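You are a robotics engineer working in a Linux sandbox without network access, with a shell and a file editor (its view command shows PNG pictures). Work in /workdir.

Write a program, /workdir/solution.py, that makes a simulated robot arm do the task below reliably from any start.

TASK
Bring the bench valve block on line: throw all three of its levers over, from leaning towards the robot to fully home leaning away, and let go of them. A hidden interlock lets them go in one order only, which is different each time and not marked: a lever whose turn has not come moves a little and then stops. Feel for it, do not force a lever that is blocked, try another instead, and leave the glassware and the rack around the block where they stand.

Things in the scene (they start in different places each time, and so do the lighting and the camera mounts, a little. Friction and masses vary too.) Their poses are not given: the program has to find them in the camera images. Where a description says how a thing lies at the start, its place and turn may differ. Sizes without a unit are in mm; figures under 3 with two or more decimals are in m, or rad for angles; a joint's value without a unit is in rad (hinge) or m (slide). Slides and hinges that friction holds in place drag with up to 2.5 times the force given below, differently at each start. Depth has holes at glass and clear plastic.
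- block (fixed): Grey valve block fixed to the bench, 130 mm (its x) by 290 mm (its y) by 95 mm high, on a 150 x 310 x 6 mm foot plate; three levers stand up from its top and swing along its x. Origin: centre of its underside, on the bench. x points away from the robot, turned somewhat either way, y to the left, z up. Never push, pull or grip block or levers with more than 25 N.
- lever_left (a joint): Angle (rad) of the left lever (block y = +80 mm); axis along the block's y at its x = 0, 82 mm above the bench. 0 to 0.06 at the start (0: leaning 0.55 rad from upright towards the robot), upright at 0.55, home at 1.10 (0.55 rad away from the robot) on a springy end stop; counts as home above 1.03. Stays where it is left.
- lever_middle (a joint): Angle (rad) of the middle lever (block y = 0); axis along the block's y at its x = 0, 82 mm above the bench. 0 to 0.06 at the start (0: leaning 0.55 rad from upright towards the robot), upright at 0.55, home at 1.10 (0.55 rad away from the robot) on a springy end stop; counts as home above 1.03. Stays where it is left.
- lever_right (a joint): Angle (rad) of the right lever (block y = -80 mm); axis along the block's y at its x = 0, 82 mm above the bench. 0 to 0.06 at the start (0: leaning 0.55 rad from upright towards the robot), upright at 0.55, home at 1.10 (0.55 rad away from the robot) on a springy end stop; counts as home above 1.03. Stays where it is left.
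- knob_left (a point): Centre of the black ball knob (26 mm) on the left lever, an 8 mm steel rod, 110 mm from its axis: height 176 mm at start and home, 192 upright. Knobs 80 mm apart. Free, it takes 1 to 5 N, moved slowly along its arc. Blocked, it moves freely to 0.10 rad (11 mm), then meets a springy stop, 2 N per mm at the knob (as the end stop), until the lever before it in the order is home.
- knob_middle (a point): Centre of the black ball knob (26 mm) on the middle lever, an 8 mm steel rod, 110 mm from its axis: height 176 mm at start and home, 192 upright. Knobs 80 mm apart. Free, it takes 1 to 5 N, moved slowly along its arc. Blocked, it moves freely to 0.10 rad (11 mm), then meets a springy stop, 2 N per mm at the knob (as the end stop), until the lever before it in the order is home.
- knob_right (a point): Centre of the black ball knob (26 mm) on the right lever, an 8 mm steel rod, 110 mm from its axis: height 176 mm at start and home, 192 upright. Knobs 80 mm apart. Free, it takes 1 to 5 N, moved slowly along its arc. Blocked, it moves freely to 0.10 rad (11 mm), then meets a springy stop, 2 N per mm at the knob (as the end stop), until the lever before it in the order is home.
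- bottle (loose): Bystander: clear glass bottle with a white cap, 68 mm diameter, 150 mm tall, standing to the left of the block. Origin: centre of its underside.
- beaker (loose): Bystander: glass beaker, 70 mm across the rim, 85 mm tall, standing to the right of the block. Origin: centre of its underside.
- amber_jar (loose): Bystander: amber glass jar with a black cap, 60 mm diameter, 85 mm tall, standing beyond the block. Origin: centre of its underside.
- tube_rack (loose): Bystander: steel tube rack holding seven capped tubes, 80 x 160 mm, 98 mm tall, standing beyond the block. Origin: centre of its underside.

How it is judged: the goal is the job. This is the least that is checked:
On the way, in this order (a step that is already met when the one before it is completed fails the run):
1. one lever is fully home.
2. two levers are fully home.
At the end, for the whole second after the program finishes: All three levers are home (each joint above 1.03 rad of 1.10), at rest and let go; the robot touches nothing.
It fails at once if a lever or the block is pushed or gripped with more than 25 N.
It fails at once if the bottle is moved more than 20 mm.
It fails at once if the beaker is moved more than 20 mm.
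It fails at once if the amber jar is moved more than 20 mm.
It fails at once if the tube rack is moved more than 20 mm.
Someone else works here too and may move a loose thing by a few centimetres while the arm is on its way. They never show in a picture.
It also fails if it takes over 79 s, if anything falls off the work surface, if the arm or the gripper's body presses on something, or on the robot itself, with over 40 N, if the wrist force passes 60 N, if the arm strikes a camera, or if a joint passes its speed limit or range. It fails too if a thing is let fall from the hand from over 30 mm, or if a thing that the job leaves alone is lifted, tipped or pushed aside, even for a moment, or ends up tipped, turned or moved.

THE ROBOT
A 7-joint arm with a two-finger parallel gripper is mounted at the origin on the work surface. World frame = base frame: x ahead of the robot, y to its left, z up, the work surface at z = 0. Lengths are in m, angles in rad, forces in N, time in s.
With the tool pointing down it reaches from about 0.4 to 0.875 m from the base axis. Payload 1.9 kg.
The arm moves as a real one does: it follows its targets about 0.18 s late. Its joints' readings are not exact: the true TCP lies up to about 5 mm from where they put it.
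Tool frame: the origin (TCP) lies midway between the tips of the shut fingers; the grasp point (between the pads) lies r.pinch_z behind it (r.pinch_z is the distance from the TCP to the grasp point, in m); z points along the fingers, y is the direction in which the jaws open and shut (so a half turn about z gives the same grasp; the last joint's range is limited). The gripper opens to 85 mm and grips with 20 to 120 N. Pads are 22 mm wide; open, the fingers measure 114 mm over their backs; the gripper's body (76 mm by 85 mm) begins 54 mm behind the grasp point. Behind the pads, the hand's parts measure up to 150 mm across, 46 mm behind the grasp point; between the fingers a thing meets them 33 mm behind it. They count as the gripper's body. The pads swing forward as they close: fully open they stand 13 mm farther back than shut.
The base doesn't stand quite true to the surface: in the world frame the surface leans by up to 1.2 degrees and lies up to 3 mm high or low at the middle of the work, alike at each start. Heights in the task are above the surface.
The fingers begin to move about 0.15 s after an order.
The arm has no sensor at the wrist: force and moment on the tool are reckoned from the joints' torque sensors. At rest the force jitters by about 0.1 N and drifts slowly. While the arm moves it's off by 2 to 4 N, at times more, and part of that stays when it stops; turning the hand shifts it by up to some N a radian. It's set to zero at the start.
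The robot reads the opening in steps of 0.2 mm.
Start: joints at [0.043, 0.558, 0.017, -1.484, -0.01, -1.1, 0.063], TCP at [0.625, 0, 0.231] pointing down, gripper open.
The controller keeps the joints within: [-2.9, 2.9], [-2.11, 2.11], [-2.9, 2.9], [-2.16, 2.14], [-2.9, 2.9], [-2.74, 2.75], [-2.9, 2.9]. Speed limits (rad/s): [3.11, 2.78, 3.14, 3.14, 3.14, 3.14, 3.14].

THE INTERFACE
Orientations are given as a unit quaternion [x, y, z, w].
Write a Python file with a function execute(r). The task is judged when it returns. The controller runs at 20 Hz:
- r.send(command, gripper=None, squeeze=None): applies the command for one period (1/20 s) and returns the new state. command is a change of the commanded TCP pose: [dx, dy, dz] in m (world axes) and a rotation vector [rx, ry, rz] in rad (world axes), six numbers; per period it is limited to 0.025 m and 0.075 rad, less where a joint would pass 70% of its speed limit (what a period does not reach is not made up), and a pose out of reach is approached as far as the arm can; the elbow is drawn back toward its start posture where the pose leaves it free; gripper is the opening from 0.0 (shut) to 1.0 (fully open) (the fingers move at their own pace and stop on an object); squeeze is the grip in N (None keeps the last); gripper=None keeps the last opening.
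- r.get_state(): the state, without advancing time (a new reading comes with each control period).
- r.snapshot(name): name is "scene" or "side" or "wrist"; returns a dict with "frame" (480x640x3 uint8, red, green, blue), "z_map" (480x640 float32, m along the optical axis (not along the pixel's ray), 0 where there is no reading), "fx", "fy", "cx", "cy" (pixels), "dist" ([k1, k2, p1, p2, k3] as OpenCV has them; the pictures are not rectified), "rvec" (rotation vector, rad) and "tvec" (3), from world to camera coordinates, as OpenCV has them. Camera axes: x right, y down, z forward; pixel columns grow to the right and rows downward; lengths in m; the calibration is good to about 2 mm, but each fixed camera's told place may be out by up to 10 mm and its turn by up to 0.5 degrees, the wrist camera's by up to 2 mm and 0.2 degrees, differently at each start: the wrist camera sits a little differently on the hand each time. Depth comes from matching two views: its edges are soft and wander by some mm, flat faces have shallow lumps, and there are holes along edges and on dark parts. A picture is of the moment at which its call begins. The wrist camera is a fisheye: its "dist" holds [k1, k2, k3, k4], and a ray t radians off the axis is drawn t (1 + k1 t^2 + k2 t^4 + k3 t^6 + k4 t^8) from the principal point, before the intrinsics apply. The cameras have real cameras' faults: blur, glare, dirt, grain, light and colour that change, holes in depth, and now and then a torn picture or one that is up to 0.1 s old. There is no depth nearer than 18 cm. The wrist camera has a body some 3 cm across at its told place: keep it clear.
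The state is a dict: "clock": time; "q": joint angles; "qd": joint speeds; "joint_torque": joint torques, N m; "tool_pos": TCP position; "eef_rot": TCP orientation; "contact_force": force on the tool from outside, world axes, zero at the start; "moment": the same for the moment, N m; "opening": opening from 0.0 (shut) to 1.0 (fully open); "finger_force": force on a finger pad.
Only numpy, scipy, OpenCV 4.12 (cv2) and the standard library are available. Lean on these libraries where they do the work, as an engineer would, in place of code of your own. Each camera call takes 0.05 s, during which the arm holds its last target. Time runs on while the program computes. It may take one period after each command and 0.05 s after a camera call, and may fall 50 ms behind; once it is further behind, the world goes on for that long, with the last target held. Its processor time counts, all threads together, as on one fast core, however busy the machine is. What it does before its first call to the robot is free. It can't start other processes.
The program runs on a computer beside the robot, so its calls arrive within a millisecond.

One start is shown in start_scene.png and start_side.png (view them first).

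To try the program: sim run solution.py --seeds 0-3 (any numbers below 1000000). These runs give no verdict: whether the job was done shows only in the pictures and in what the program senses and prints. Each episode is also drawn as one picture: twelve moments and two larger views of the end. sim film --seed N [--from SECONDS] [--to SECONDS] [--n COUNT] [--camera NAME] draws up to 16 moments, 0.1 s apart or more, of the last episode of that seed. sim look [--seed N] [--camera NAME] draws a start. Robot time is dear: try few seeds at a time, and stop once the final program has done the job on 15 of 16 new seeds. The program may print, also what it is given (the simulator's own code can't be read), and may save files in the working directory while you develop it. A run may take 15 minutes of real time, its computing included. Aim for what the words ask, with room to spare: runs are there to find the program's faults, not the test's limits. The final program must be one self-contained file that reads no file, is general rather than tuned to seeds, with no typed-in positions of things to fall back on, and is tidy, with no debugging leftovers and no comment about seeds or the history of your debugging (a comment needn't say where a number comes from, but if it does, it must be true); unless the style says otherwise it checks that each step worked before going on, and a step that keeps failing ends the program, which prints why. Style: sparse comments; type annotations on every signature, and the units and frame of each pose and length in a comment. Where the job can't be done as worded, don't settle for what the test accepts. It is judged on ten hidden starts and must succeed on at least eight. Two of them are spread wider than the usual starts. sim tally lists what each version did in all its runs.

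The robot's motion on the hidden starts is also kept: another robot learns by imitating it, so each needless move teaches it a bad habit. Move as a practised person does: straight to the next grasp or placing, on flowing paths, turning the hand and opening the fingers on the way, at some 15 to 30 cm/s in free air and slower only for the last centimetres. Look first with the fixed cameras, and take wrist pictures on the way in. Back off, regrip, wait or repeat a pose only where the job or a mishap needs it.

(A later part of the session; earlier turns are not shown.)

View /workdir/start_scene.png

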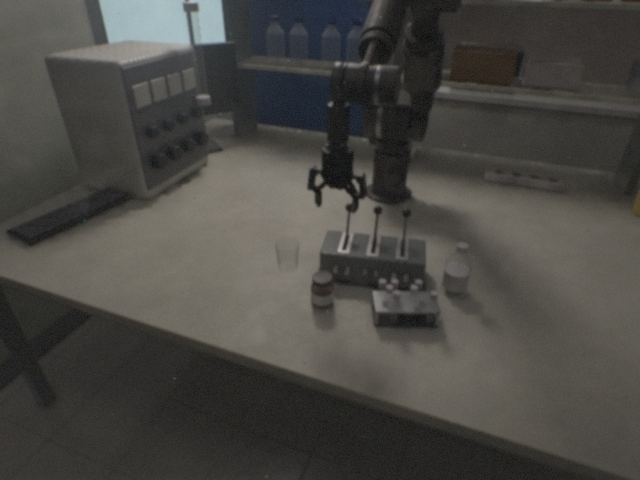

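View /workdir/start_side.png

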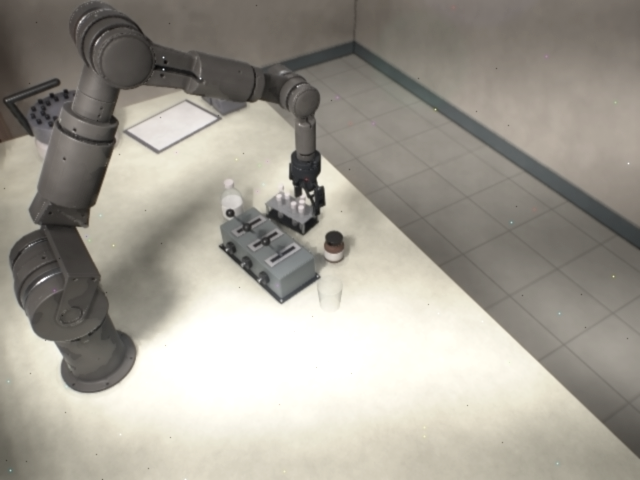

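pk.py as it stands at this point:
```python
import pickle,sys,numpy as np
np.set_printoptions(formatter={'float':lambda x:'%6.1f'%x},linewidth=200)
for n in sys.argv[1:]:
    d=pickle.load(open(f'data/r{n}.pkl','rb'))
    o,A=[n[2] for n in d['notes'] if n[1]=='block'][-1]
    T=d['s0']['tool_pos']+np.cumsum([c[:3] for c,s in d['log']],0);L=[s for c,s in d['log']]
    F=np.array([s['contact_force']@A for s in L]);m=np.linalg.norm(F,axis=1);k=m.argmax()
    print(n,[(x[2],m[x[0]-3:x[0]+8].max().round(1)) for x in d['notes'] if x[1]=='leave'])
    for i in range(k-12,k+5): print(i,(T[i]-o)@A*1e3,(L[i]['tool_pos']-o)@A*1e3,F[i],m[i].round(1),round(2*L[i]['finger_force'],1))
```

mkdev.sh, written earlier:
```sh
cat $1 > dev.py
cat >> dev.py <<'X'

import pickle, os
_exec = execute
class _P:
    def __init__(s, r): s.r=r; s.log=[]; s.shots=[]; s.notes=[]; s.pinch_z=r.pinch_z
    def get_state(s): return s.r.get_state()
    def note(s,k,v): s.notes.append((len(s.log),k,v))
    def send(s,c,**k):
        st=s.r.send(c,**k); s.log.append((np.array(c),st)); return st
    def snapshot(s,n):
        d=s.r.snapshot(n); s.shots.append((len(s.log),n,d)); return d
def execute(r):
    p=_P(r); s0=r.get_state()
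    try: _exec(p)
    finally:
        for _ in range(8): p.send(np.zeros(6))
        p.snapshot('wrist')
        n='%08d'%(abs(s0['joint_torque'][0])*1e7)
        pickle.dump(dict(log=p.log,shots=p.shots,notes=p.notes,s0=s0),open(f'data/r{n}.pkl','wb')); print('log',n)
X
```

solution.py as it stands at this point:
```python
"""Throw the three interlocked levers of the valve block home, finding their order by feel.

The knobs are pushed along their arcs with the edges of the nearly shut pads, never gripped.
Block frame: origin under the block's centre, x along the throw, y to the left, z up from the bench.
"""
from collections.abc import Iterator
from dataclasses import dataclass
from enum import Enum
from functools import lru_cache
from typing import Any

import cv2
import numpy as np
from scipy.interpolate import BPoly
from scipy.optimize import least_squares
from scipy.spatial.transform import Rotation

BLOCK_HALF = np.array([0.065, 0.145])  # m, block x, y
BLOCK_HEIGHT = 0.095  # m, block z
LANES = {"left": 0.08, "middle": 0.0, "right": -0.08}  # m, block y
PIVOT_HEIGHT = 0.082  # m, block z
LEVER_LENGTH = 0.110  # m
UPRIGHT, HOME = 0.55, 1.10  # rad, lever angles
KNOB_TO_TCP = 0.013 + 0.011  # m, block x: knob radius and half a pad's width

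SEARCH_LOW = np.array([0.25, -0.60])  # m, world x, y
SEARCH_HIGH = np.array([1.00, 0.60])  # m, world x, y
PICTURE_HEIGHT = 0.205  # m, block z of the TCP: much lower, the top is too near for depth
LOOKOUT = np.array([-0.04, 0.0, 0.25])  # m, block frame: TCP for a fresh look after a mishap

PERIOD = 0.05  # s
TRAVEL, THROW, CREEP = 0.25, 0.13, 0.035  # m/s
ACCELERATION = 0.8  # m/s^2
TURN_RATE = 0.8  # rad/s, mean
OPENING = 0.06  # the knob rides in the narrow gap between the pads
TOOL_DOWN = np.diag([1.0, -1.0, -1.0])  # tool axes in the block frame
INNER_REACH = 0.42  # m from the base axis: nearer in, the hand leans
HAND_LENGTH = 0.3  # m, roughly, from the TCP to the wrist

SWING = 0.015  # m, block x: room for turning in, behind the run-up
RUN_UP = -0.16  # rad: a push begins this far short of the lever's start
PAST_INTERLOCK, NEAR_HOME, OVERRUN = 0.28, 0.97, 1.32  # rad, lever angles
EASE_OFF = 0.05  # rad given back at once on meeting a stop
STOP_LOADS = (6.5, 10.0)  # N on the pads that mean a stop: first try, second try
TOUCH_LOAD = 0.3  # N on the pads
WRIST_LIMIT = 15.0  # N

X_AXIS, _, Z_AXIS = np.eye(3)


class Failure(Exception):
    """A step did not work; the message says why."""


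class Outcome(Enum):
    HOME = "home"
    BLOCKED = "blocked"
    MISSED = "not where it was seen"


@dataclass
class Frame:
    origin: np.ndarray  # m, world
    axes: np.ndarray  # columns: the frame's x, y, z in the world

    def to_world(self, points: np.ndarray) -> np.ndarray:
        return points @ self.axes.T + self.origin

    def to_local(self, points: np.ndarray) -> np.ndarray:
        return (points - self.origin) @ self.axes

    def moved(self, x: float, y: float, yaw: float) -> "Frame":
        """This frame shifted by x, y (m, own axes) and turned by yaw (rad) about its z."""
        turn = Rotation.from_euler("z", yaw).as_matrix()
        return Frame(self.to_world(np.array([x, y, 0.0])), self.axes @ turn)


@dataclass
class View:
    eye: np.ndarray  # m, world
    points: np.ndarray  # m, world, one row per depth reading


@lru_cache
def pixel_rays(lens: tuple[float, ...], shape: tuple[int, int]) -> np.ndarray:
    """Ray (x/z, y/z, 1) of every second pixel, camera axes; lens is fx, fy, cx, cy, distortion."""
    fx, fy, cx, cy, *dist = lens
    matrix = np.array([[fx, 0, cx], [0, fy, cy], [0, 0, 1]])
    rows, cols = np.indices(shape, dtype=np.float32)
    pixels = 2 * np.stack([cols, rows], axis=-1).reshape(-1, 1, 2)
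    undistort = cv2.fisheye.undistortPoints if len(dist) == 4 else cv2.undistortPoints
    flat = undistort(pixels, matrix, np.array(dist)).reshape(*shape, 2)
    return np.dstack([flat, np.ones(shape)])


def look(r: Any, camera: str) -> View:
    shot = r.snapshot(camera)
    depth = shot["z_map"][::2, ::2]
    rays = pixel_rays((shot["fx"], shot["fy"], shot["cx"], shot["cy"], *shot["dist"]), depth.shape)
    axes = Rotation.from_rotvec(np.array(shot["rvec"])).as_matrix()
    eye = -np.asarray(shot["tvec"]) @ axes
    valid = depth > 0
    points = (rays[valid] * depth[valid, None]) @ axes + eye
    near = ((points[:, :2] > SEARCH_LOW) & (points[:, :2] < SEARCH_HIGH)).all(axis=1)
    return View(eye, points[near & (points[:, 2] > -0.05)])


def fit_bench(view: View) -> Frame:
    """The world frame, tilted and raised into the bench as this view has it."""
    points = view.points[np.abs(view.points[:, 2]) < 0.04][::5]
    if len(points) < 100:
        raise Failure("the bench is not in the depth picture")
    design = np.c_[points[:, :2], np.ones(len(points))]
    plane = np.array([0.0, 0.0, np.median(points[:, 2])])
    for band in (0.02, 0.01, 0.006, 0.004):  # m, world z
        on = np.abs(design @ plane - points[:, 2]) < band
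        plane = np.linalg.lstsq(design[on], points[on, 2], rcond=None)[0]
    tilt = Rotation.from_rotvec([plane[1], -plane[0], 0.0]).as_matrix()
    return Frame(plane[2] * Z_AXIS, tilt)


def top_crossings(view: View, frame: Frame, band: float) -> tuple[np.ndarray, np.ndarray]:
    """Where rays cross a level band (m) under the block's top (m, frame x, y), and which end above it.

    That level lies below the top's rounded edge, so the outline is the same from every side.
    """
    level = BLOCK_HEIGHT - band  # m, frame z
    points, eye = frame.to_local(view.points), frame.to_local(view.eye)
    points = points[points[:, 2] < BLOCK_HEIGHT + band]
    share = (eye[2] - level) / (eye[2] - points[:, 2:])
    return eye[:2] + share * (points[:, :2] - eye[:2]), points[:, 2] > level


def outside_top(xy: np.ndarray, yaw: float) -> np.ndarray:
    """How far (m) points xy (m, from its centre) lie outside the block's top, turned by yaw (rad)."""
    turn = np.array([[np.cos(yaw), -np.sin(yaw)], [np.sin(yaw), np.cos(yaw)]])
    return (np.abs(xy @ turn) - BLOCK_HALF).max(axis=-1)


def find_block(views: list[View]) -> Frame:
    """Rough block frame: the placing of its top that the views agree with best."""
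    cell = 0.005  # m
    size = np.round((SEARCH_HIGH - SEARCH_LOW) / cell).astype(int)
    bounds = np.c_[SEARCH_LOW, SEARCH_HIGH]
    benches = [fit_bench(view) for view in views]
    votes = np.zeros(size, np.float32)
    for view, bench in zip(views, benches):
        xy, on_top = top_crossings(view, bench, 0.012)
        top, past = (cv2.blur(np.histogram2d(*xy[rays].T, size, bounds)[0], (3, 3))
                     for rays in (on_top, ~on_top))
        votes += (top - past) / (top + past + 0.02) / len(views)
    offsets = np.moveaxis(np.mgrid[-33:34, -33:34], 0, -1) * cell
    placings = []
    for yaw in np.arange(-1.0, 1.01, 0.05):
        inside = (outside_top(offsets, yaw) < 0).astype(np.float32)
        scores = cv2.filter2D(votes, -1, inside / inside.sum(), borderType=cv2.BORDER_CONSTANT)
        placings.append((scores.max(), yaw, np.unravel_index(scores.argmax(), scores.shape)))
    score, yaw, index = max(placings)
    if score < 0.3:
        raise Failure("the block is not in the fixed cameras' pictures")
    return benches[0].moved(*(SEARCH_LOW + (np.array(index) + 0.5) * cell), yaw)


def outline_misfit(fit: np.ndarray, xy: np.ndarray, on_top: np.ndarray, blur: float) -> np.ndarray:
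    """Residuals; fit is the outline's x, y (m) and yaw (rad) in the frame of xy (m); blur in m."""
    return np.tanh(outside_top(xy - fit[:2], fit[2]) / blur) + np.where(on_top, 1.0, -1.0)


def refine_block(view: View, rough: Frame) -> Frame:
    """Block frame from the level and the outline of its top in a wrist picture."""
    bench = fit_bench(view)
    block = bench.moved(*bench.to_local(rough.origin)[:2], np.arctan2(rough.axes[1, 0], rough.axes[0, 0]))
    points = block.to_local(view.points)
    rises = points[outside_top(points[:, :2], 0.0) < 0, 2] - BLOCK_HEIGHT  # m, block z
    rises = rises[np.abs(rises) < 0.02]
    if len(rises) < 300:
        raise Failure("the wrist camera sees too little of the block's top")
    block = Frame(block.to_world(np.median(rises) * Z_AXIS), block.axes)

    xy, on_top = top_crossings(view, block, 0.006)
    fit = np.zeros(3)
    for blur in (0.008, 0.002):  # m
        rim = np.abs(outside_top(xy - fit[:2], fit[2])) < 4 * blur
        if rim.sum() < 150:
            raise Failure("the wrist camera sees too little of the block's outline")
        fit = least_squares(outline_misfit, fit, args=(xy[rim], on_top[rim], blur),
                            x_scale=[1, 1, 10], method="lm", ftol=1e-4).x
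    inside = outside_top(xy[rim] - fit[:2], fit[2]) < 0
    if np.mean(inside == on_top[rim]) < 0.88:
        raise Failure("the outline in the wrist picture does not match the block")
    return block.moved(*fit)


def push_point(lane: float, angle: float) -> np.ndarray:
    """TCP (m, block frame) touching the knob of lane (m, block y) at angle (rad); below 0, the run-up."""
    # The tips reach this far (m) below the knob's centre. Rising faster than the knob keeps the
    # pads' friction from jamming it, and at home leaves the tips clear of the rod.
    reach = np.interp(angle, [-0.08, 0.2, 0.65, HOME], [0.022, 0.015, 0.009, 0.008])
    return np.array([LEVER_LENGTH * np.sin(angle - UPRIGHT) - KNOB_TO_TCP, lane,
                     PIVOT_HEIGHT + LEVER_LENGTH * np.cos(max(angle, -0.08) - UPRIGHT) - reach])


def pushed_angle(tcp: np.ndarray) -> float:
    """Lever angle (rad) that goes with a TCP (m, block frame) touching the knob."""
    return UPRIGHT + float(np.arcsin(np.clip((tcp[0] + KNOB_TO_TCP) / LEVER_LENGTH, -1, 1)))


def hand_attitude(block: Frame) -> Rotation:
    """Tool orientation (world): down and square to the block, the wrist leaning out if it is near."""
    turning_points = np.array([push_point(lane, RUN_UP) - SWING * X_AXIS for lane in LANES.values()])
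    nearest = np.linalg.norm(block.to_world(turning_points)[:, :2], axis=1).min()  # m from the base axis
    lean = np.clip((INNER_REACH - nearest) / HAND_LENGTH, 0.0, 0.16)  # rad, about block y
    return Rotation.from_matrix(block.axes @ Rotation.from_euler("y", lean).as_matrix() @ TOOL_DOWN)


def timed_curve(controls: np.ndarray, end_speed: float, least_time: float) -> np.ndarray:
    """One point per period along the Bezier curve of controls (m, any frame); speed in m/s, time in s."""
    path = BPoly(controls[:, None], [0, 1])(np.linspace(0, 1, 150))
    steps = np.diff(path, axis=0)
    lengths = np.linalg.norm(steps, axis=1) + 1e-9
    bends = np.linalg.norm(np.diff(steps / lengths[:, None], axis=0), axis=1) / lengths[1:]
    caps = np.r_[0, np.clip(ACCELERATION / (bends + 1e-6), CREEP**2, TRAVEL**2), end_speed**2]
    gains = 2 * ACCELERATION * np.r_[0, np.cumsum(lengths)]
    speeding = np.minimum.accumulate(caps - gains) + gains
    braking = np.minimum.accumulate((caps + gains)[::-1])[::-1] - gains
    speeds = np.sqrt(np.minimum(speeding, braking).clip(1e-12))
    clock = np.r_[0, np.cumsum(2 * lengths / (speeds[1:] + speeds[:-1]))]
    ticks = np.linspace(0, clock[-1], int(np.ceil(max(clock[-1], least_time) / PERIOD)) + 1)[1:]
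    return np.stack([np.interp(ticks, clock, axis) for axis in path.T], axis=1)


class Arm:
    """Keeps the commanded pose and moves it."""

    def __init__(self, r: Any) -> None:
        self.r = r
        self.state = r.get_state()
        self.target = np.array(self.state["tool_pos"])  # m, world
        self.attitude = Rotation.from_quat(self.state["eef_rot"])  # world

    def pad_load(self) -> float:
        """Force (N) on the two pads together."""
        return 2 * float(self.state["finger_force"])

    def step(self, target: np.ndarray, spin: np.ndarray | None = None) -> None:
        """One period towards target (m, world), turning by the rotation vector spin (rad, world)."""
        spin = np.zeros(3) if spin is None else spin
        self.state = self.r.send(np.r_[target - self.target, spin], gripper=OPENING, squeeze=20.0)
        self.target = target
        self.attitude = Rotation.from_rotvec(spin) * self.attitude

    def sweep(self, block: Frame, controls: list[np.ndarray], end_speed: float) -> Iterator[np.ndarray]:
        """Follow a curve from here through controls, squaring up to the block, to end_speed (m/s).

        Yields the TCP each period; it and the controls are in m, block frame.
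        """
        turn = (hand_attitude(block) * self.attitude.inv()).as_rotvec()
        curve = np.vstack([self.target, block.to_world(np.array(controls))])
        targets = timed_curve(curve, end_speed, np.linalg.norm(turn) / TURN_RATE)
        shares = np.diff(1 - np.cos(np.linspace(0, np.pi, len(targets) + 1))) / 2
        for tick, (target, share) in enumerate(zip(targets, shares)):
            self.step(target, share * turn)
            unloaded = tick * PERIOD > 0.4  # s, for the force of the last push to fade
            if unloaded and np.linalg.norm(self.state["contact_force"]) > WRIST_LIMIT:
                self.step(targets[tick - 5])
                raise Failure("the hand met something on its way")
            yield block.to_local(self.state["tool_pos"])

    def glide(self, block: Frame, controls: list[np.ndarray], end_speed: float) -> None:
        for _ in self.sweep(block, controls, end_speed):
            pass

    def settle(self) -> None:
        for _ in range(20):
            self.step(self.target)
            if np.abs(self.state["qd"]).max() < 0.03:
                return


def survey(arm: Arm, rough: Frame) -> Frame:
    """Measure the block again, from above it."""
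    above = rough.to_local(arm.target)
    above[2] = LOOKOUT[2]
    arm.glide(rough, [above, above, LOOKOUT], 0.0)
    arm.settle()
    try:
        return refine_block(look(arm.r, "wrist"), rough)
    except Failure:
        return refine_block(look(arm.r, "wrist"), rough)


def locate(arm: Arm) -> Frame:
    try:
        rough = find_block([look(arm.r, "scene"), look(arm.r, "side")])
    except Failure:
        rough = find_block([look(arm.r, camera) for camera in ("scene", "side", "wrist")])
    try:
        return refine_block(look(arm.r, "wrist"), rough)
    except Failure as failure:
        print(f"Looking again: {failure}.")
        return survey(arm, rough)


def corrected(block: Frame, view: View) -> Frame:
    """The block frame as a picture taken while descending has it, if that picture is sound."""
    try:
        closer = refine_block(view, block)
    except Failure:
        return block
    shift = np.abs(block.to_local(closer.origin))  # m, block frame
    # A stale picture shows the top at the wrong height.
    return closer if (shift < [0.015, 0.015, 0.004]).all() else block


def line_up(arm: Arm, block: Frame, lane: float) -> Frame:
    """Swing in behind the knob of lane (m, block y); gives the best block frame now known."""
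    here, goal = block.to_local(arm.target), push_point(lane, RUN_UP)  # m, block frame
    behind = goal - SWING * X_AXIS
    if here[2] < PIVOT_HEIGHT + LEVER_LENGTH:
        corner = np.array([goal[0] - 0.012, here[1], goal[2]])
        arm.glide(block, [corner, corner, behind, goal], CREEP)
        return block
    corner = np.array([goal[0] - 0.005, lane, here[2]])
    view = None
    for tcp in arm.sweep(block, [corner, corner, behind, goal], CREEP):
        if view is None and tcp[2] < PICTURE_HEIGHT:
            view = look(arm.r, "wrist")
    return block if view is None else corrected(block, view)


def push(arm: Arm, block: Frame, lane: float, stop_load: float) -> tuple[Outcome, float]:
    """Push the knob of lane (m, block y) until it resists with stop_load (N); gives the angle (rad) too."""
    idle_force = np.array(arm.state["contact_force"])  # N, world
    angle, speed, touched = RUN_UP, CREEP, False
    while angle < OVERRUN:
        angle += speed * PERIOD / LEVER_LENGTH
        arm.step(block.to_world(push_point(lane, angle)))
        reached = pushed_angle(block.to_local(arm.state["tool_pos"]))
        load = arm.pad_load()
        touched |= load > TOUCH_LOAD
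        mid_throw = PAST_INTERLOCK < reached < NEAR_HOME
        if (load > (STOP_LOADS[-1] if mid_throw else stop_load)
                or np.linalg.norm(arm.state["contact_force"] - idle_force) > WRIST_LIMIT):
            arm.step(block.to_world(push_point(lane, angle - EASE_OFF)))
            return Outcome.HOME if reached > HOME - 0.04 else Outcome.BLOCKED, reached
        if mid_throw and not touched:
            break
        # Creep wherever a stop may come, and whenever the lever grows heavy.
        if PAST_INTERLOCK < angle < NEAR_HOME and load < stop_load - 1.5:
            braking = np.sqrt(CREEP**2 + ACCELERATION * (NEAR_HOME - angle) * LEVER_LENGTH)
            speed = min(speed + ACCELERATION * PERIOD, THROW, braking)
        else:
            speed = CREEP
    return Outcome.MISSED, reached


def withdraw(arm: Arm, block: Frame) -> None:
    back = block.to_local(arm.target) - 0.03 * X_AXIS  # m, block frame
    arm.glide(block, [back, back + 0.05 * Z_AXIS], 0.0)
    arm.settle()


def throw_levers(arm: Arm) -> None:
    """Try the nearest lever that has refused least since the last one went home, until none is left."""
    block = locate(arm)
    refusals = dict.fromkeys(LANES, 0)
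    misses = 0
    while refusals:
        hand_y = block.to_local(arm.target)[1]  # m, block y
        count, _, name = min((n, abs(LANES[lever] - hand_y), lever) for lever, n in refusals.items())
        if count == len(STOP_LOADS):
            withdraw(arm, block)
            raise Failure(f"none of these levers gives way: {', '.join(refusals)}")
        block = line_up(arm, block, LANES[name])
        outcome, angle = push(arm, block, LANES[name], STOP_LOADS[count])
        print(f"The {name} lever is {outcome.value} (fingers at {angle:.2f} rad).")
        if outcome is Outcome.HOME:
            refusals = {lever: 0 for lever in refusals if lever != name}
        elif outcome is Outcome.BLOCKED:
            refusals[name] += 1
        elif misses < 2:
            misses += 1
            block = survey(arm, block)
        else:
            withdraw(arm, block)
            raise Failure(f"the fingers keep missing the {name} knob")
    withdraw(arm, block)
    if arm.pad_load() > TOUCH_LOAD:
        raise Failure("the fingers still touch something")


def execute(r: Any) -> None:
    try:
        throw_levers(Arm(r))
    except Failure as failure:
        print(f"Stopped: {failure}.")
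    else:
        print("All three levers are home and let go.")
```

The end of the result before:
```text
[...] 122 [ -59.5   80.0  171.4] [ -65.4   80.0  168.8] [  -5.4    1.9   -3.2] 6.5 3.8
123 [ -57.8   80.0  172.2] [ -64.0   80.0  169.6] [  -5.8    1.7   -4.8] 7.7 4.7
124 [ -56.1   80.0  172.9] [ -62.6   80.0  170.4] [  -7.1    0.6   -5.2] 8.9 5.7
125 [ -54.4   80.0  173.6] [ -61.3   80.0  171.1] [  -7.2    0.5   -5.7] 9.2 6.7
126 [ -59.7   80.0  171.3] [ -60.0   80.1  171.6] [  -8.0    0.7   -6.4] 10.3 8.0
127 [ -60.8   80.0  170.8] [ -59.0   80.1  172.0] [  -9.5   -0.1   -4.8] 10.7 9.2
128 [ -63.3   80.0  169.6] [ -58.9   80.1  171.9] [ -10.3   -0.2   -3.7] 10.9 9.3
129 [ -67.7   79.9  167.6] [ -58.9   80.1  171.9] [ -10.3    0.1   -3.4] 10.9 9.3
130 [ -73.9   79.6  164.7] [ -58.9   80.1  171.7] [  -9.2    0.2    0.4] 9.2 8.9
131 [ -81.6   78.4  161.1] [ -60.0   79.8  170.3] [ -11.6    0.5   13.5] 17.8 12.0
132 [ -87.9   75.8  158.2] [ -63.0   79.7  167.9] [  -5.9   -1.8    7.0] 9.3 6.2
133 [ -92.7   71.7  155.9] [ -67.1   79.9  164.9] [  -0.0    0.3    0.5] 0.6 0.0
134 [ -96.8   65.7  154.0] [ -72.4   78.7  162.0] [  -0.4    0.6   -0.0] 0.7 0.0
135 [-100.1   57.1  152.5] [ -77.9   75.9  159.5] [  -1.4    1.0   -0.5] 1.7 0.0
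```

```bash
cd /workdir; python3 - <<'E'
s=open('solution.py').read()
def rep(a,b):
    global s
    assert s.count(a)==1,a
    s=s.replace(a,b)
rep("EASE_OFF = 0.05  # rad given back at once on meeting a stop","EASE_OFF = 0.008  # m, block x, given back at once on meeting a stop")
rep("push_point(lane, angle - EASE_OFF)","push_point(lane, angle) - EASE_OFF * X_AXIS")
rep('''        corner = np.array([goal[0] - 0.012, here[1], goal[2]])
        arm.glide(block, [corner, corner, behind, goal], CREEP)
''','''        # Leave level: pads that sink while they still press on a knob wedge against it.
        corner = np.array([goal[0] - 0.012, here[1], here[2]])
        arm.glide(block, [corner, corner, behind, goal], CREEP)
''')
rep("[0.25, -0.60]","[0.15, -0.65]");rep("[1.00, 0.60]","[1.00, 0.65]")
rep("np.arange(-1.0, 1.01, 0.05)","np.arange(-1.3, 1.31, 0.05)")
open('solution.py','w').write(s)
E
mv data/r*.pkl old/
sh mkdev.sh solution.py; sim run dev.py --seeds 8,11,12 | tee out.txt
sed -i 's/^INNER_REACH = 0.42/INNER_REACH = 0.62/' dev.py; sim run dev.py --seeds 6 | tee -a out.txt
L=$(awk '$1=="log"{print $2}' out.txt); python3 an.py $L | cut -c1-90; python3 pk.py $L | grep float
```

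View /workdir/t.png

```text
seed 8: ran (17.76 s, 0.06 s of it while the program computed)
  peaks (forces smoothed over 0.04 s; joint_speed as a share of its limit): {'wrist_N': 12.76, 'joint_speed': 0.2}
  printed:
    block [ 0.453  0.22  -0.002] 0.58
    block [ 0.451  0.22  -0.001] 0.58
    The right lever is blocked (fingers at 0.20 rad).
    The middle lever is home (fingers at 1.15 rad).
    The right lever is home (fingers at 1.15 rad).
    The left lever is home (fingers at 1.13 rad).
    All three levers are home and let go.
    log 03383807
seed 11: ran (17.59 s, 0.09 s of it while the program computed)
  peaks (forces smoothed over 0.04 s; joint_speed as a share of its limit): {'wrist_N': 11.52, 'joint_speed': 0.21}
  printed:
    block [ 0.535  0.081 -0.002] 0.03
    block [ 0.535  0.078 -0.001] 0.03
    The right lever is home (fingers at 1.17 rad).
    The middle lever is blocked (fingers at 0.19 rad).
    The left lever is home (fingers at 1.16 rad).
    The middle lever is home (fingers at 1.16 rad).
    All three levers are home and let go.
    log 03378758
seed 12: ran (21.8 s, 0.1 s of it while the program computed)
  peaks (forces smoothed over 0.04 s; joint_speed as a share of its limit): {'wrist_N': 11.47, 'joint_speed': 0.19}
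  printed:
    block [0.576 0.114 0.002] -0.37
    block [0.576 0.113 0.002] -0.38
    The right lever is blocked (fingers at 0.21 rad).
    The middle lever is blocked (fingers at 0.19 rad).
    The left lever is home (fingers at 1.13 rad).
    The middle lever is blocked (fingers at 0.18 rad).
    The right lever is home (fingers at 1.16 rad).
    The middle lever is home (fingers at 1.15 rad).
    All three levers are home and let go.
    log 03291295
seed 8 drawn, picture: /workdir/pics/film_25_8.png
seed 11 drawn, picture: /workdir/pics/film_25_11.png
seed 12 drawn, picture: /workdir/pics/film_25_12.png
3 run
seed 6: ran (20.01 s, 0.06 s of it while the program computed)
  peaks (forces smoothed over 0.04 s; joint_speed as a share of its limit): {'wrist_N': 12.99, 'joint_speed': 0.21}
  printed:
    block [ 0.537 -0.097  0.001] 0.15
    block [ 0.538 -0.1    0.002] 0.14
    The left lever is blocked (fingers at 0.17 rad).
    The middle lever is home (fingers at 1.14 rad).
    The left lever is blocked (fingers at 0.17 rad).
    The right lever is home (fingers at 1.16 rad).
    The left lever is home (fingers at 1.14 rad).
    All three levers are home and let go.
    log 03338319
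seed 6 drawn, picture: /workdir/pics/film_26_6.png
1 run
03383807 minq4 -2.08 rmin 0.398 maxspin 0.031
  -0.08 BLOCKED transit 1.50s clear 15 F 2.9; touch at [-79.2  -0.8 158.8] [1.3 1.5 1.4 1.
  0.0 HOME transit 0.85s clear 19 F 4.6; touch at [-80.6   0.  157.3] [1.4 1.3 1.3 1.3 1.5
  -0.08 HOME transit 1.20s clear 28 F 3.7; touch at [-68.6  -1.7 167.3] [2.  1.7 1.7 1.7 1
  0.08 HOME transit 1.40s clear 17 F 5.2; touch at [-81.9  -0.4 155.8] [1.6 1.8 1.9 1.9 1.
03378758 minq4 -2.07 rmin 0.438 maxspin 0.002
  -0.08 HOME transit 1.35s clear 16 F 2.8; touch at [-74.1   0.8 162.4] [1.2 1.6 1.7 1.7 1
  0.0 BLOCKED transit 1.20s clear 17 F 2.4; touch at [-77.6   2.4 159.8] [1.7 1.4 1.5 1.6 
  0.08 HOME transit 0.85s clear 21 F 2.5; touch at [-75.9   0.1 161.4] [1.1 1.2 1.2 1.4 1.
  0.0 HOME transit 1.20s clear 26 F 2.2; touch at [-66.5  -0.8 168.7] [1.9 1.7 2.4 2.6 2.9
03291295 minq4 -2.0 rmin 0.46 maxspin 0.022
  -0.08 BLOCKED transit 1.35s clear 16 F 2.8; touch at [-80.5  -0.8 157.1] [0.8 1.3 1.2 1.
  0.0 BLOCKED transit 0.85s clear 20 F 3.5; touch at [-80.6   0.2 157.3] [1.2 1.1 1.1 1.1 
  0.08 HOME transit 0.85s clear 21 F 4.5; touch at [-77.6  -0.  159.7] [1.6 1.6 1.6 1.7 1.
  0.0 BLOCKED transit 1.15s clear 29 F 4.3; touch at [-69.4  -0.4 166.1] [1.6 3.2 4.8 6.  
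  -0.08 HOME transit 0.85s clear 22 F 2.6; touch at [-68.1  -0.4 166.7] [0.6 1.4 1.4 1.4 1
  0.0 HOME transit 1.20s clear 28 F 3.6; touch at [-68.5   0.5 166.7] [1.3 1.3 1.3 1.3 1.3
03338319 minq4 -1.98 rmin 0.426 maxspin 0.012
  0.08 BLOCKED transit 1.40s clear 16 F 2.4; touch at [-83.6  -0.2 154.8] [1.5 1.5 1.5 1.5
  0.0 HOME transit 0.85s clear 21 F 3.3; touch at [-79.   -0.5 158.9] [1.6 1.7 1.7 1.8 1.9
  0.08 BLOCKED transit 1.15s clear 27 F 3.2; touch at [-70.    0.1 165.9] [2.6 3.6 4.8 5.7
  -0.08 HOME transit 1.15s clear 18 F 3.4; touch at [-80.5   0.1 157.4] [1.1 1.2 1.2 1.2 1
  0.08 HOME transit 1.40s clear 25 F 2.9; touch at [-69.6  -0.  165.9] [1.5 1.6 1.6 1.6 1.
03383807 [('BLOCKED', np.float64(9.3)), ('HOME', np.float64(10.9)), ('HOME', np.float64(10.9)), ('HOME', np.float64(12.7))]
03378758 [('HOME', np.float64(10.1)), ('BLOCKED', np.float64(11.0)), ('HOME', np.float64(13.4)), ('HOME', np.float64(12.9))]
03291295 [('BLOCKED', np.float64(11.1)), ('BLOCKED', np.float64(13.0)), ('HOME', np.float64(13.8)), ('BLOCKED', np.float64(12.8)), ('HOME', np.float64(13.2)), ('HOME', np.float64(12.9))]
03338319 [('BLOCKED', np.float64(11.8)), ('HOME', np.float64(12.1)), ('BLOCKED', np.float64(13.0)), ('HOME', np.float64(14.9)), ('HOME', np.float64(13.9))]
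```

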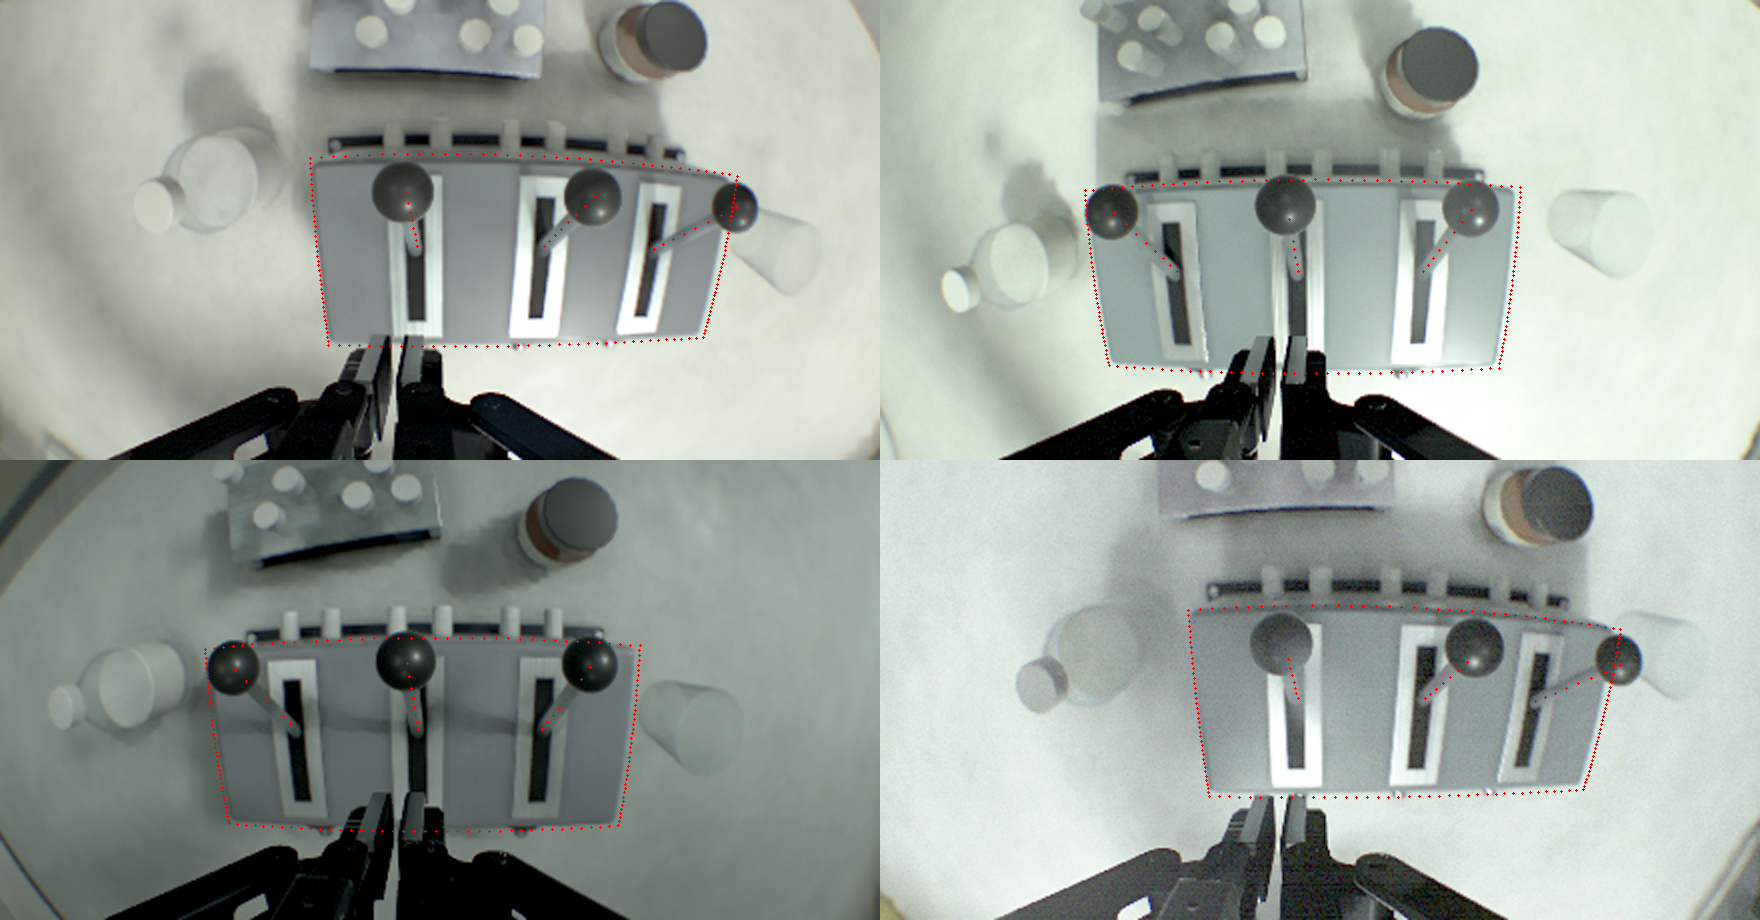

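```bash
cd /workdir; sed -e 's/^    if score < 0.3:/    print("score %.2f"%score,end=" ")\n&/' -e 's/^    if np.mean(inside/    print("agree %.3f rim %d top %d"%(np.mean(inside==on_top[rim]),rim.sum(),len(rises)),end=" ")\n&/' solution.py > probe_mod.py
cat > tv5.py <<'E'
import pickle,glob
from probe_mod import *
class R:
    def __init__(s,d):s.d=d
    def snapshot(s,n):return s.d
for f in sorted(glob.glob('data/r*.pkl')+glob.glob('old/r*.pkl')):
    d=pickle.load(open(f,'rb'));v=[look(R(s),n) for i,n,s in d['shots'][:3]]
    g=find_block(v[:2]);b=refine_block(v[2],g);print((g.to_local(b.origin)*1e3).round(),Rotation.from_matrix(g.axes.T@b.axes).as_rotvec()[2].round(3))
E
python3 tv5.py
sh mkdev.sh solution.py; cat >> dev.py <<'E'
_c=corrected;_n=[]
def corrected(b,v):
    _n.append(1); b=_c(b,v)
    return b.moved(0,0.035,0) if len(_n)==1 else b
E
sim run dev.py --seeds 9; cat solution.py
```

```text
score 0.82 agree 0.961 rim 938 top 2442 [12.  6. 12.] -0.025
score 0.85 agree 0.952 rim 862 top 2703 [-6.  1. -1.] -0.004
score 0.82 agree 0.952 rim 878 top 2228 [ 7.  8. -2.] 0.032
score 0.83 agree 0.958 rim 379 top 554 [12.  7.  6.] -0.022
score 0.86 agree 0.958 rim 804 top 2088 [11. -9.  3.] 0.003
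score 0.77 agree 0.959 rim 826 top 2570 [ 1. -3.  8.] -0.01
score 0.84 agree 0.961 rim 944 top 2376 [  9.  11. -12.] -0.017
score 0.84 agree 0.952 rim 842 top 2483 [5. 3. 6.] -0.004
score 0.83 agree 0.965 rim 823 top 2068 [ 12.   3. -10.] 0.041
score 0.83 agree 0.963 rim 1283 top 3634 [ 9.  4. -4.] -0.02
score 0.82 agree 0.970 rim 1106 top 3364 [3. 7. 5.] -0.037
score 0.82 agree 0.957 rim 1400 top 4097 [10. -2.  2.] 0.01
score 0.85 agree 0.972 rim 865 top 2714 [-5.  1. -1.] -0.003
score 0.83 agree 0.958 rim 379 top 554 [12.  7.  6.] -0.022
score 0.81 agree 0.958 rim 625 top 1358 [ 9.  2. -4.] 0.0
seed 9: ran (28.46 s, 0.06 s of it while the program computed)
  peaks (forces smoothed over 0.04 s; joint_speed as a share of its limit): {'wrist_N': 16.63, 'joint_speed': 0.2}
  printed:
    block [ 0.53  -0.084  0.   ] 0.2
    block [ 0.531 -0.087  0.002] 0.2
    The left lever is blocked (fingers at 0.40 rad).
    The middle lever is blocked (fingers at 0.34 rad).
    The right lever is not where it was seen (fingers at 1.26 rad).
    block [ 0.531 -0.085  0.001] 0.2
    block [ 0.532 -0.086  0.002] 0.2
    The right lever is blocked (fingers at 0.20 rad).
    The right lever is blocked (fingers at 0.25 rad).
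    The middle lever is blocked (fingers at 0.22 rad).
    The left lever is not where it was seen (fingers at 0.29 rad).
    block [ 0.531 -0.085  0.001] 0.2
    block [ 0.531 -0.086  0.002] 0.2
    The left lever is not where it was seen (fingers at 0.29 rad).
    Stopped: the fingers keep missing the left knob.
    log 03247914
seed 9 drawn, picture: /workdir/pics/film_27_9.png
1 run
"""Throw the three interlocked levers of the valve block home, finding their order by feel.

The knobs are pushed along their arcs with the edges of the nearly shut pads, never gripped.
Block frame: origin under the block's centre, x along the throw, y to the left, z up from the bench.
"""
from collections.abc import Iterator
from dataclasses import dataclass
from enum import Enum
from functools import lru_cache
from typing import Any

import cv2
import numpy as np
from scipy.interpolate import BPoly
from scipy.optimize import least_squares
from scipy.spatial.transform import Rotation

BLOCK_HALF = np.array([0.065, 0.145])  # m, block x, y
BLOCK_HEIGHT = 0.095  # m, block z
LANES = {"left": 0.08, "middle": 0.0, "right": -0.08}  # m, block y
PIVOT_HEIGHT = 0.082  # m, block z
LEVER_LENGTH = 0.110  # m
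UPRIGHT, HOME = 0.55, 1.10  # rad, lever angles
KNOB_TO_TCP = 0.013 + 0.011  # m, block x: knob radius and half a pad's width

SEARCH_LOW = np.array([0.15, -0.65])  # m, world x, y
SEARCH_HIGH = np.array([1.00, 0.65])  # m, world x, y
PICTURE_HEIGHT = 0.205  # m, block z of the TCP: much lower, the top is too near for depth
LOOKOUT = np.array([-0.04, 0.0, 0.25])  # m, block frame: TCP for a fresh look after a mishap

PERIOD = 0.05  # s
TRAVEL, THROW, CREEP = 0.25, 0.13, 0.035  # m/s
ACCELERATION = 0.8  # m/s^2
TURN_RATE = 0.8  # rad/s, mean
OPENING = 0.06  # the knob rides in the narrow gap between the pads
TOOL_DOWN = np.diag([1.0, -1.0, -1.0])  # tool axes in the block frame
INNER_REACH = 0.42  # m from the base axis: nearer in, the hand leans
HAND_LENGTH = 0.3  # m, roughly, from the TCP to the wrist

SWING = 0.015  # m, block x: room for turning in, behind the run-up
RUN_UP = -0.16  # rad: a push begins this far short of the lever's start
PAST_INTERLOCK, NEAR_HOME, OVERRUN = 0.28, 0.97, 1.32  # rad, lever angles
EASE_OFF = 0.008  # m, block x, given back at once on meeting a stop
STOP_LOADS = (6.5, 10.0)  # N on the pads that mean a stop: first try, second try
TOUCH_LOAD = 0.3  # N on the pads
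WRIST_LIMIT = 15.0  # N

X_AXIS, _, Z_AXIS = np.eye(3)


class Failure(Exception):
    """A step did not work; the message says why."""


class Outcome(Enum):
    HOME = "home"
    BLOCKED = "blocked"
    MISSED = "not where it was seen"


@dataclass
class Frame:
    origin: np.ndarray  # m, world
    axes: np.ndarray  # columns: the frame's x, y, z in the world

    def to_world(self, points: np.ndarray) -> np.ndarray:
        return points @ self.axes.T + self.origin

    def to_local(self, points: np.ndarray) -> np.ndarray:
        return (points - self.origin) @ self.axes

    def moved(self, x: float, y: float, yaw: float) -> "Frame":
        """This frame shifted by x, y (m, own axes) and turned by yaw (rad) about its z."""
        turn = Rotation.from_euler("z", yaw).as_matrix()
        return Frame(self.to_world(np.array([x, y, 0.0])), self.axes @ turn)


@dataclass
class View:
    eye: np.ndarray  # m, world
    points: np.ndarray  # m, world, one row per depth reading


@lru_cache
def pixel_rays(lens: tuple[float, ...], shape: tuple[int, int]) -> np.ndarray:
    """Ray (x/z, y/z, 1) of every second pixel, camera axes; lens is fx, fy, cx, cy, distortion."""
    fx, fy, cx, cy, *dist = lens
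    matrix = np.array([[fx, 0, cx], [0, fy, cy], [0, 0, 1]])
    rows, cols = np.indices(shape, dtype=np.float32)
    pixels = 2 * np.stack([cols, rows], axis=-1).reshape(-1, 1, 2)
    undistort = cv2.fisheye.undistortPoints if len(dist) == 4 else cv2.undistortPoints
    flat = undistort(pixels, matrix, np.array(dist)).reshape(*shape, 2)
    return np.dstack([flat, np.ones(shape)])


def look(r: Any, camera: str) -> View:
    shot = r.snapshot(camera)
    depth = shot["z_map"][::2, ::2]
    rays = pixel_rays((shot["fx"], shot["fy"], shot["cx"], shot["cy"], *shot["dist"]), depth.shape)
    axes = Rotation.from_rotvec(np.array(shot["rvec"])).as_matrix()
    eye = -np.asarray(shot["tvec"]) @ axes
    valid = depth > 0
    points = (rays[valid] * depth[valid, None]) @ axes + eye
    near = ((points[:, :2] > SEARCH_LOW) & (points[:, :2] < SEARCH_HIGH)).all(axis=1)
    return View(eye, points[near & (points[:, 2] > -0.05)])


def fit_bench(view: View) -> Frame:
    """The world frame, tilted and raised into the bench as this view has it."""
    points = view.points[np.abs(view.points[:, 2]) < 0.04][::5]
    if len(points) < 100:
        raise Failure("the bench is not in the depth picture")
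    design = np.c_[points[:, :2], np.ones(len(points))]
    plane = np.array([0.0, 0.0, np.median(points[:, 2])])
    for band in (0.02, 0.01, 0.006, 0.004):  # m, world z
        on = np.abs(design @ plane - points[:, 2]) < band
        plane = np.linalg.lstsq(design[on], points[on, 2], rcond=None)[0]
    tilt = Rotation.from_rotvec([plane[1], -plane[0], 0.0]).as_matrix()
    return Frame(plane[2] * Z_AXIS, tilt)


def top_crossings(view: View, frame: Frame, band: float) -> tuple[np.ndarray, np.ndarray]:
    """Where rays cross a level band (m) under the block's top (m, frame x, y), and which end above it.

    That level lies below the top's rounded edge, so the outline is the same from every side.
    """
    level = BLOCK_HEIGHT - band  # m, frame z
    points, eye = frame.to_local(view.points), frame.to_local(view.eye)
    points = points[points[:, 2] < BLOCK_HEIGHT + band]
    share = (eye[2] - level) / (eye[2] - points[:, 2:])
    return eye[:2] + share * (points[:, :2] - eye[:2]), points[:, 2] > level


def outside_top(xy: np.ndarray, yaw: float) -> np.ndarray:
    """How far (m) points xy (m, from its centre) lie outside the block's top, turned by yaw (rad)."""
    turn = np.array([[np.cos(yaw), -np.sin(yaw)], [np.sin(yaw), np.cos(yaw)]])
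    return (np.abs(xy @ turn) - BLOCK_HALF).max(axis=-1)


def find_block(views: list[View]) -> Frame:
    """Rough block frame: the placing of its top that the views agree with best."""
    cell = 0.005  # m
    size = np.round((SEARCH_HIGH - SEARCH_LOW) / cell).astype(int)
    bounds = np.c_[SEARCH_LOW, SEARCH_HIGH]
    benches = [fit_bench(view) for view in views]
    votes = np.zeros(size, np.float32)
    for view, bench in zip(views, benches):
        xy, on_top = top_crossings(view, bench, 0.012)
        top, past = (cv2.blur(np.histogram2d(*xy[rays].T, size, bounds)[0], (3, 3))
                     for rays in (on_top, ~on_top))
        votes += (top - past) / (top + past + 0.02) / len(views)
    offsets = np.moveaxis(np.mgrid[-33:34, -33:34], 0, -1) * cell
    placings = []
    for yaw in np.arange(-1.3, 1.31, 0.05):
        inside = (outside_top(offsets, yaw) < 0).astype(np.float32)
        scores = cv2.filter2D(votes, -1, inside / inside.sum(), borderType=cv2.BORDER_CONSTANT)
        placings.append((scores.max(), yaw, np.unravel_index(scores.argmax(), scores.shape)))
    score, yaw, index = max(placings)
    if score < 0.3:
        raise Failure("the block is not in the fixed cameras' pictures")
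    return benches[0].moved(*(SEARCH_LOW + (np.array(index) + 0.5) * cell), yaw)


def outline_misfit(fit: np.ndarray, xy: np.ndarray, on_top: np.ndarray, blur: float) -> np.ndarray:
    """Residuals; fit is the outline's x, y (m) and yaw (rad) in the frame of xy (m); blur in m."""
    return np.tanh(outside_top(xy - fit[:2], fit[2]) / blur) + np.where(on_top, 1.0, -1.0)


def refine_block(view: View, rough: Frame) -> Frame:
    """Block frame from the level and the outline of its top in a wrist picture."""
    bench = fit_bench(view)
    block = bench.moved(*bench.to_local(rough.origin)[:2], np.arctan2(rough.axes[1, 0], rough.axes[0, 0]))
    points = block.to_local(view.points)
    rises = points[outside_top(points[:, :2], 0.0) < 0, 2] - BLOCK_HEIGHT  # m, block z
    rises = rises[np.abs(rises) < 0.02]
    if len(rises) < 300:
        raise Failure("the wrist camera sees too little of the block's top")
    block = Frame(block.to_world(np.median(rises) * Z_AXIS), block.axes)

    xy, on_top = top_crossings(view, block, 0.006)
    fit = np.zeros(3)
    for blur in (0.008, 0.002):  # m
        rim = np.abs(outside_top(xy - fit[:2], fit[2])) < 4 * blur
        if rim.sum() < 150:
            raise Failure("the wrist camera sees too little of the block's outline")
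        fit = least_squares(outline_misfit, fit, args=(xy[rim], on_top[rim], blur),
                            x_scale=[1, 1, 10], method="lm", ftol=1e-4).x
    inside = outside_top(xy[rim] - fit[:2], fit[2]) < 0
    if np.mean(inside == on_top[rim]) < 0.88:
        raise Failure("the outline in the wrist picture does not match the block")
    return block.moved(*fit)


def push_point(lane: float, angle: float) -> np.ndarray:
    """TCP (m, block frame) touching the knob of lane (m, block y) at angle (rad); below 0, the run-up."""
    # The tips reach this far (m) below the knob's centre. Rising faster than the knob keeps the
    # pads' friction from jamming it, and at home leaves the tips clear of the rod.
    reach = np.interp(angle, [-0.08, 0.2, 0.65, HOME], [0.022, 0.015, 0.009, 0.008])
    return np.array([LEVER_LENGTH * np.sin(angle - UPRIGHT) - KNOB_TO_TCP, lane,
                     PIVOT_HEIGHT + LEVER_LENGTH * np.cos(max(angle, -0.08) - UPRIGHT) - reach])


def pushed_angle(tcp: np.ndarray) -> float:
    """Lever angle (rad) that goes with a TCP (m, block frame) touching the knob."""
    return UPRIGHT + float(np.arcsin(np.clip((tcp[0] + KNOB_TO_TCP) / LEVER_LENGTH, -1, 1)))


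def hand_attitude(block: Frame) -> Rotation:
    """Tool orientation (world): down and square to the block, the wrist leaning out if it is near."""
    turning_points = np.array([push_point(lane, RUN_UP) - SWING * X_AXIS for lane in LANES.values()])
    nearest = np.linalg.norm(block.to_world(turning_points)[:, :2], axis=1).min()  # m from the base axis
    lean = np.clip((INNER_REACH - nearest) / HAND_LENGTH, 0.0, 0.16)  # rad, about block y
    return Rotation.from_matrix(block.axes @ Rotation.from_euler("y", lean).as_matrix() @ TOOL_DOWN)


def timed_curve(controls: np.ndarray, end_speed: float, least_time: float) -> np.ndarray:
    """One point per period along the Bezier curve of controls (m, any frame); speed in m/s, time in s."""
    path = BPoly(controls[:, None], [0, 1])(np.linspace(0, 1, 150))
    steps = np.diff(path, axis=0)
    lengths = np.linalg.norm(steps, axis=1) + 1e-9
    bends = np.linalg.norm(np.diff(steps / lengths[:, None], axis=0), axis=1) / lengths[1:]
    caps = np.r_[0, np.clip(ACCELERATION / (bends + 1e-6), CREEP**2, TRAVEL**2), end_speed**2]
    gains = 2 * ACCELERATION * np.r_[0, np.cumsum(lengths)]
    speeding = np.minimum.accumulate(caps - gains) + gains
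    braking = np.minimum.accumulate((caps + gains)[::-1])[::-1] - gains
    speeds = np.sqrt(np.minimum(speeding, braking).clip(1e-12))
    clock = np.r_[0, np.cumsum(2 * lengths / (speeds[1:] + speeds[:-1]))]
    ticks = np.linspace(0, clock[-1], int(np.ceil(max(clock[-1], least_time) / PERIOD)) + 1)[1:]
    return np.stack([np.interp(ticks, clock, axis) for axis in path.T], axis=1)


class Arm:
    """Keeps the commanded pose and moves it."""

    def __init__(self, r: Any) -> None:
        self.r = r
        self.state = r.get_state()
        self.target = np.array(self.state["tool_pos"])  # m, world
        self.attitude = Rotation.from_quat(self.state["eef_rot"])  # world

    def pad_load(self) -> float:
        """Force (N) on the two pads together."""
        return 2 * float(self.state["finger_force"])

    def step(self, target: np.ndarray, spin: np.ndarray | None = None) -> None:
        """One period towards target (m, world), turning by the rotation vector spin (rad, world)."""
        spin = np.zeros(3) if spin is None else spin
        self.state = self.r.send(np.r_[target - self.target, spin], gripper=OPENING, squeeze=20.0)
        self.target = target
        self.attitude = Rotation.from_rotvec(spin) * self.attitude

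    def sweep(self, block: Frame, controls: list[np.ndarray], end_speed: float) -> Iterator[np.ndarray]:
        """Follow a curve from here through controls, squaring up to the block, to end_speed (m/s).

        Yields the TCP each period; it and the controls are in m, block frame.
        """
        turn = (hand_attitude(block) * self.attitude.inv()).as_rotvec()
        curve = np.vstack([self.target, block.to_world(np.array(controls))])
        targets = timed_curve(curve, end_speed, np.linalg.norm(turn) / TURN_RATE)
        shares = np.diff(1 - np.cos(np.linspace(0, np.pi, len(targets) + 1))) / 2
        for tick, (target, share) in enumerate(zip(targets, shares)):
            self.step(target, share * turn)
            unloaded = tick * PERIOD > 0.4  # s, for the force of the last push to fade
            if unloaded and np.linalg.norm(self.state["contact_force"]) > WRIST_LIMIT:
                self.step(targets[tick - 5])
                raise Failure("the hand met something on its way")
            yield block.to_local(self.state["tool_pos"])

    def glide(self, block: Frame, controls: list[np.ndarray], end_speed: float) -> None:
        for _ in self.sweep(block, controls, end_speed):
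            pass

    def settle(self) -> None:
        for _ in range(20):
            self.step(self.target)
            if np.abs(self.state["qd"]).max() < 0.03:
                return


def survey(arm: Arm, rough: Frame) -> Frame:
    """Measure the block again, from above it."""
    above = rough.to_local(arm.target)
    above[2] = LOOKOUT[2]
    arm.glide(rough, [above, above, LOOKOUT], 0.0)
    arm.settle()
    try:
        return refine_block(look(arm.r, "wrist"), rough)
    except Failure:
        return refine_block(look(arm.r, "wrist"), rough)


def locate(arm: Arm) -> Frame:
    try:
        rough = find_block([look(arm.r, "scene"), look(arm.r, "side")])
    except Failure:
        rough = find_block([look(arm.r, camera) for camera in ("scene", "side", "wrist")])
    try:
        return refine_block(look(arm.r, "wrist"), rough)
    except Failure as failure:
        print(f"Looking again: {failure}.")
        return survey(arm, rough)


def corrected(block: Frame, view: View) -> Frame:
    """The block frame as a picture taken while descending has it, if that picture is sound."""
    try:
        closer = refine_block(view, block)
    except Failure:
        return block
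    shift = np.abs(block.to_local(closer.origin))  # m, block frame
    # A stale picture shows the top at the wrong height.
    return closer if (shift < [0.015, 0.015, 0.004]).all() else block


def line_up(arm: Arm, block: Frame, lane: float) -> Frame:
    """Swing in behind the knob of lane (m, block y); gives the best block frame now known."""
    here, goal = block.to_local(arm.target), push_point(lane, RUN_UP)  # m, block frame
    behind = goal - SWING * X_AXIS
    if here[2] < PIVOT_HEIGHT + LEVER_LENGTH:
        # Leave level: pads that sink while they still press on a knob wedge against it.
        corner = np.array([goal[0] - 0.012, here[1], here[2]])
        arm.glide(block, [corner, corner, behind, goal], CREEP)
        return block
    corner = np.array([goal[0] - 0.005, lane, here[2]])
    view = None
    for tcp in arm.sweep(block, [corner, corner, behind, goal], CREEP):
        if view is None and tcp[2] < PICTURE_HEIGHT:
            view = look(arm.r, "wrist")
    return block if view is None else corrected(block, view)


def push(arm: Arm, block: Frame, lane: float, stop_load: float) -> tuple[Outcome, float]:
    """Push the knob of lane (m, block y) until it resists with stop_load (N); gives the angle (rad) too."""
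    idle_force = np.array(arm.state["contact_force"])  # N, world
    angle, speed, touched = RUN_UP, CREEP, False
    while angle < OVERRUN:
        angle += speed * PERIOD / LEVER_LENGTH
        arm.step(block.to_world(push_point(lane, angle)))
        reached = pushed_angle(block.to_local(arm.state["tool_pos"]))
        load = arm.pad_load()
        touched |= load > TOUCH_LOAD
        mid_throw = PAST_INTERLOCK < reached < NEAR_HOME
        if (load > (STOP_LOADS[-1] if mid_throw else stop_load)
                or np.linalg.norm(arm.state["contact_force"] - idle_force) > WRIST_LIMIT):
            arm.step(block.to_world(push_point(lane, angle) - EASE_OFF * X_AXIS))
            return Outcome.HOME if reached > HOME - 0.04 else Outcome.BLOCKED, reached
        if mid_throw and not touched:
            break
        # Creep wherever a stop may come, and whenever the lever grows heavy.
        if PAST_INTERLOCK < angle < NEAR_HOME and load < stop_load - 1.5:
            braking = np.sqrt(CREEP**2 + ACCELERATION * (NEAR_HOME - angle) * LEVER_LENGTH)
            speed = min(speed + ACCELERATION * PERIOD, THROW, braking)
        else:
            speed = CREEP
    return Outcome.MISSED, reached


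def withdraw(arm: Arm, block: Frame) -> None:
    back = block.to_local(arm.target) - 0.03 * X_AXIS  # m, block frame
    arm.glide(block, [back, back + 0.05 * Z_AXIS], 0.0)
    arm.settle()


def throw_levers(arm: Arm) -> None:
    """Try the nearest lever that has refused least since the last one went home, until none is left."""
    block = locate(arm)
    refusals = dict.fromkeys(LANES, 0)
    misses = 0
    while refusals:
        hand_y = block.to_local(arm.target)[1]  # m, block y
        count, _, name = min((n, abs(LANES[lever] - hand_y), lever) for lever, n in refusals.items())
        if count == len(STOP_LOADS):
            withdraw(arm, block)
            raise Failure(f"none of these levers gives way: {', '.join(refusals)}")
        block = line_up(arm, block, LANES[name])
        outcome, angle = push(arm, block, LANES[name], STOP_LOADS[count])
        print(f"The {name} lever is {outcome.value} (fingers at {angle:.2f} rad).")
        if outcome is Outcome.HOME:
            refusals = {lever: 0 for lever in refusals if lever != name}
        elif outcome is Outcome.BLOCKED:
            refusals[name] += 1
        elif misses < 2:
            misses += 1
            block = survey(arm, block)
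        else:
            withdraw(arm, block)
            raise Failure(f"the fingers keep missing the {name} knob")
    withdraw(arm, block)
    if arm.pad_load() > TOUCH_LOAD:
        raise Failure("the fingers still touch something")


def execute(r: Any) -> None:
    try:
        throw_levers(Arm(r))
    except Failure as failure:
        print(f"Stopped: {failure}.")
    else:
        print("All three levers are home and let go.")
```

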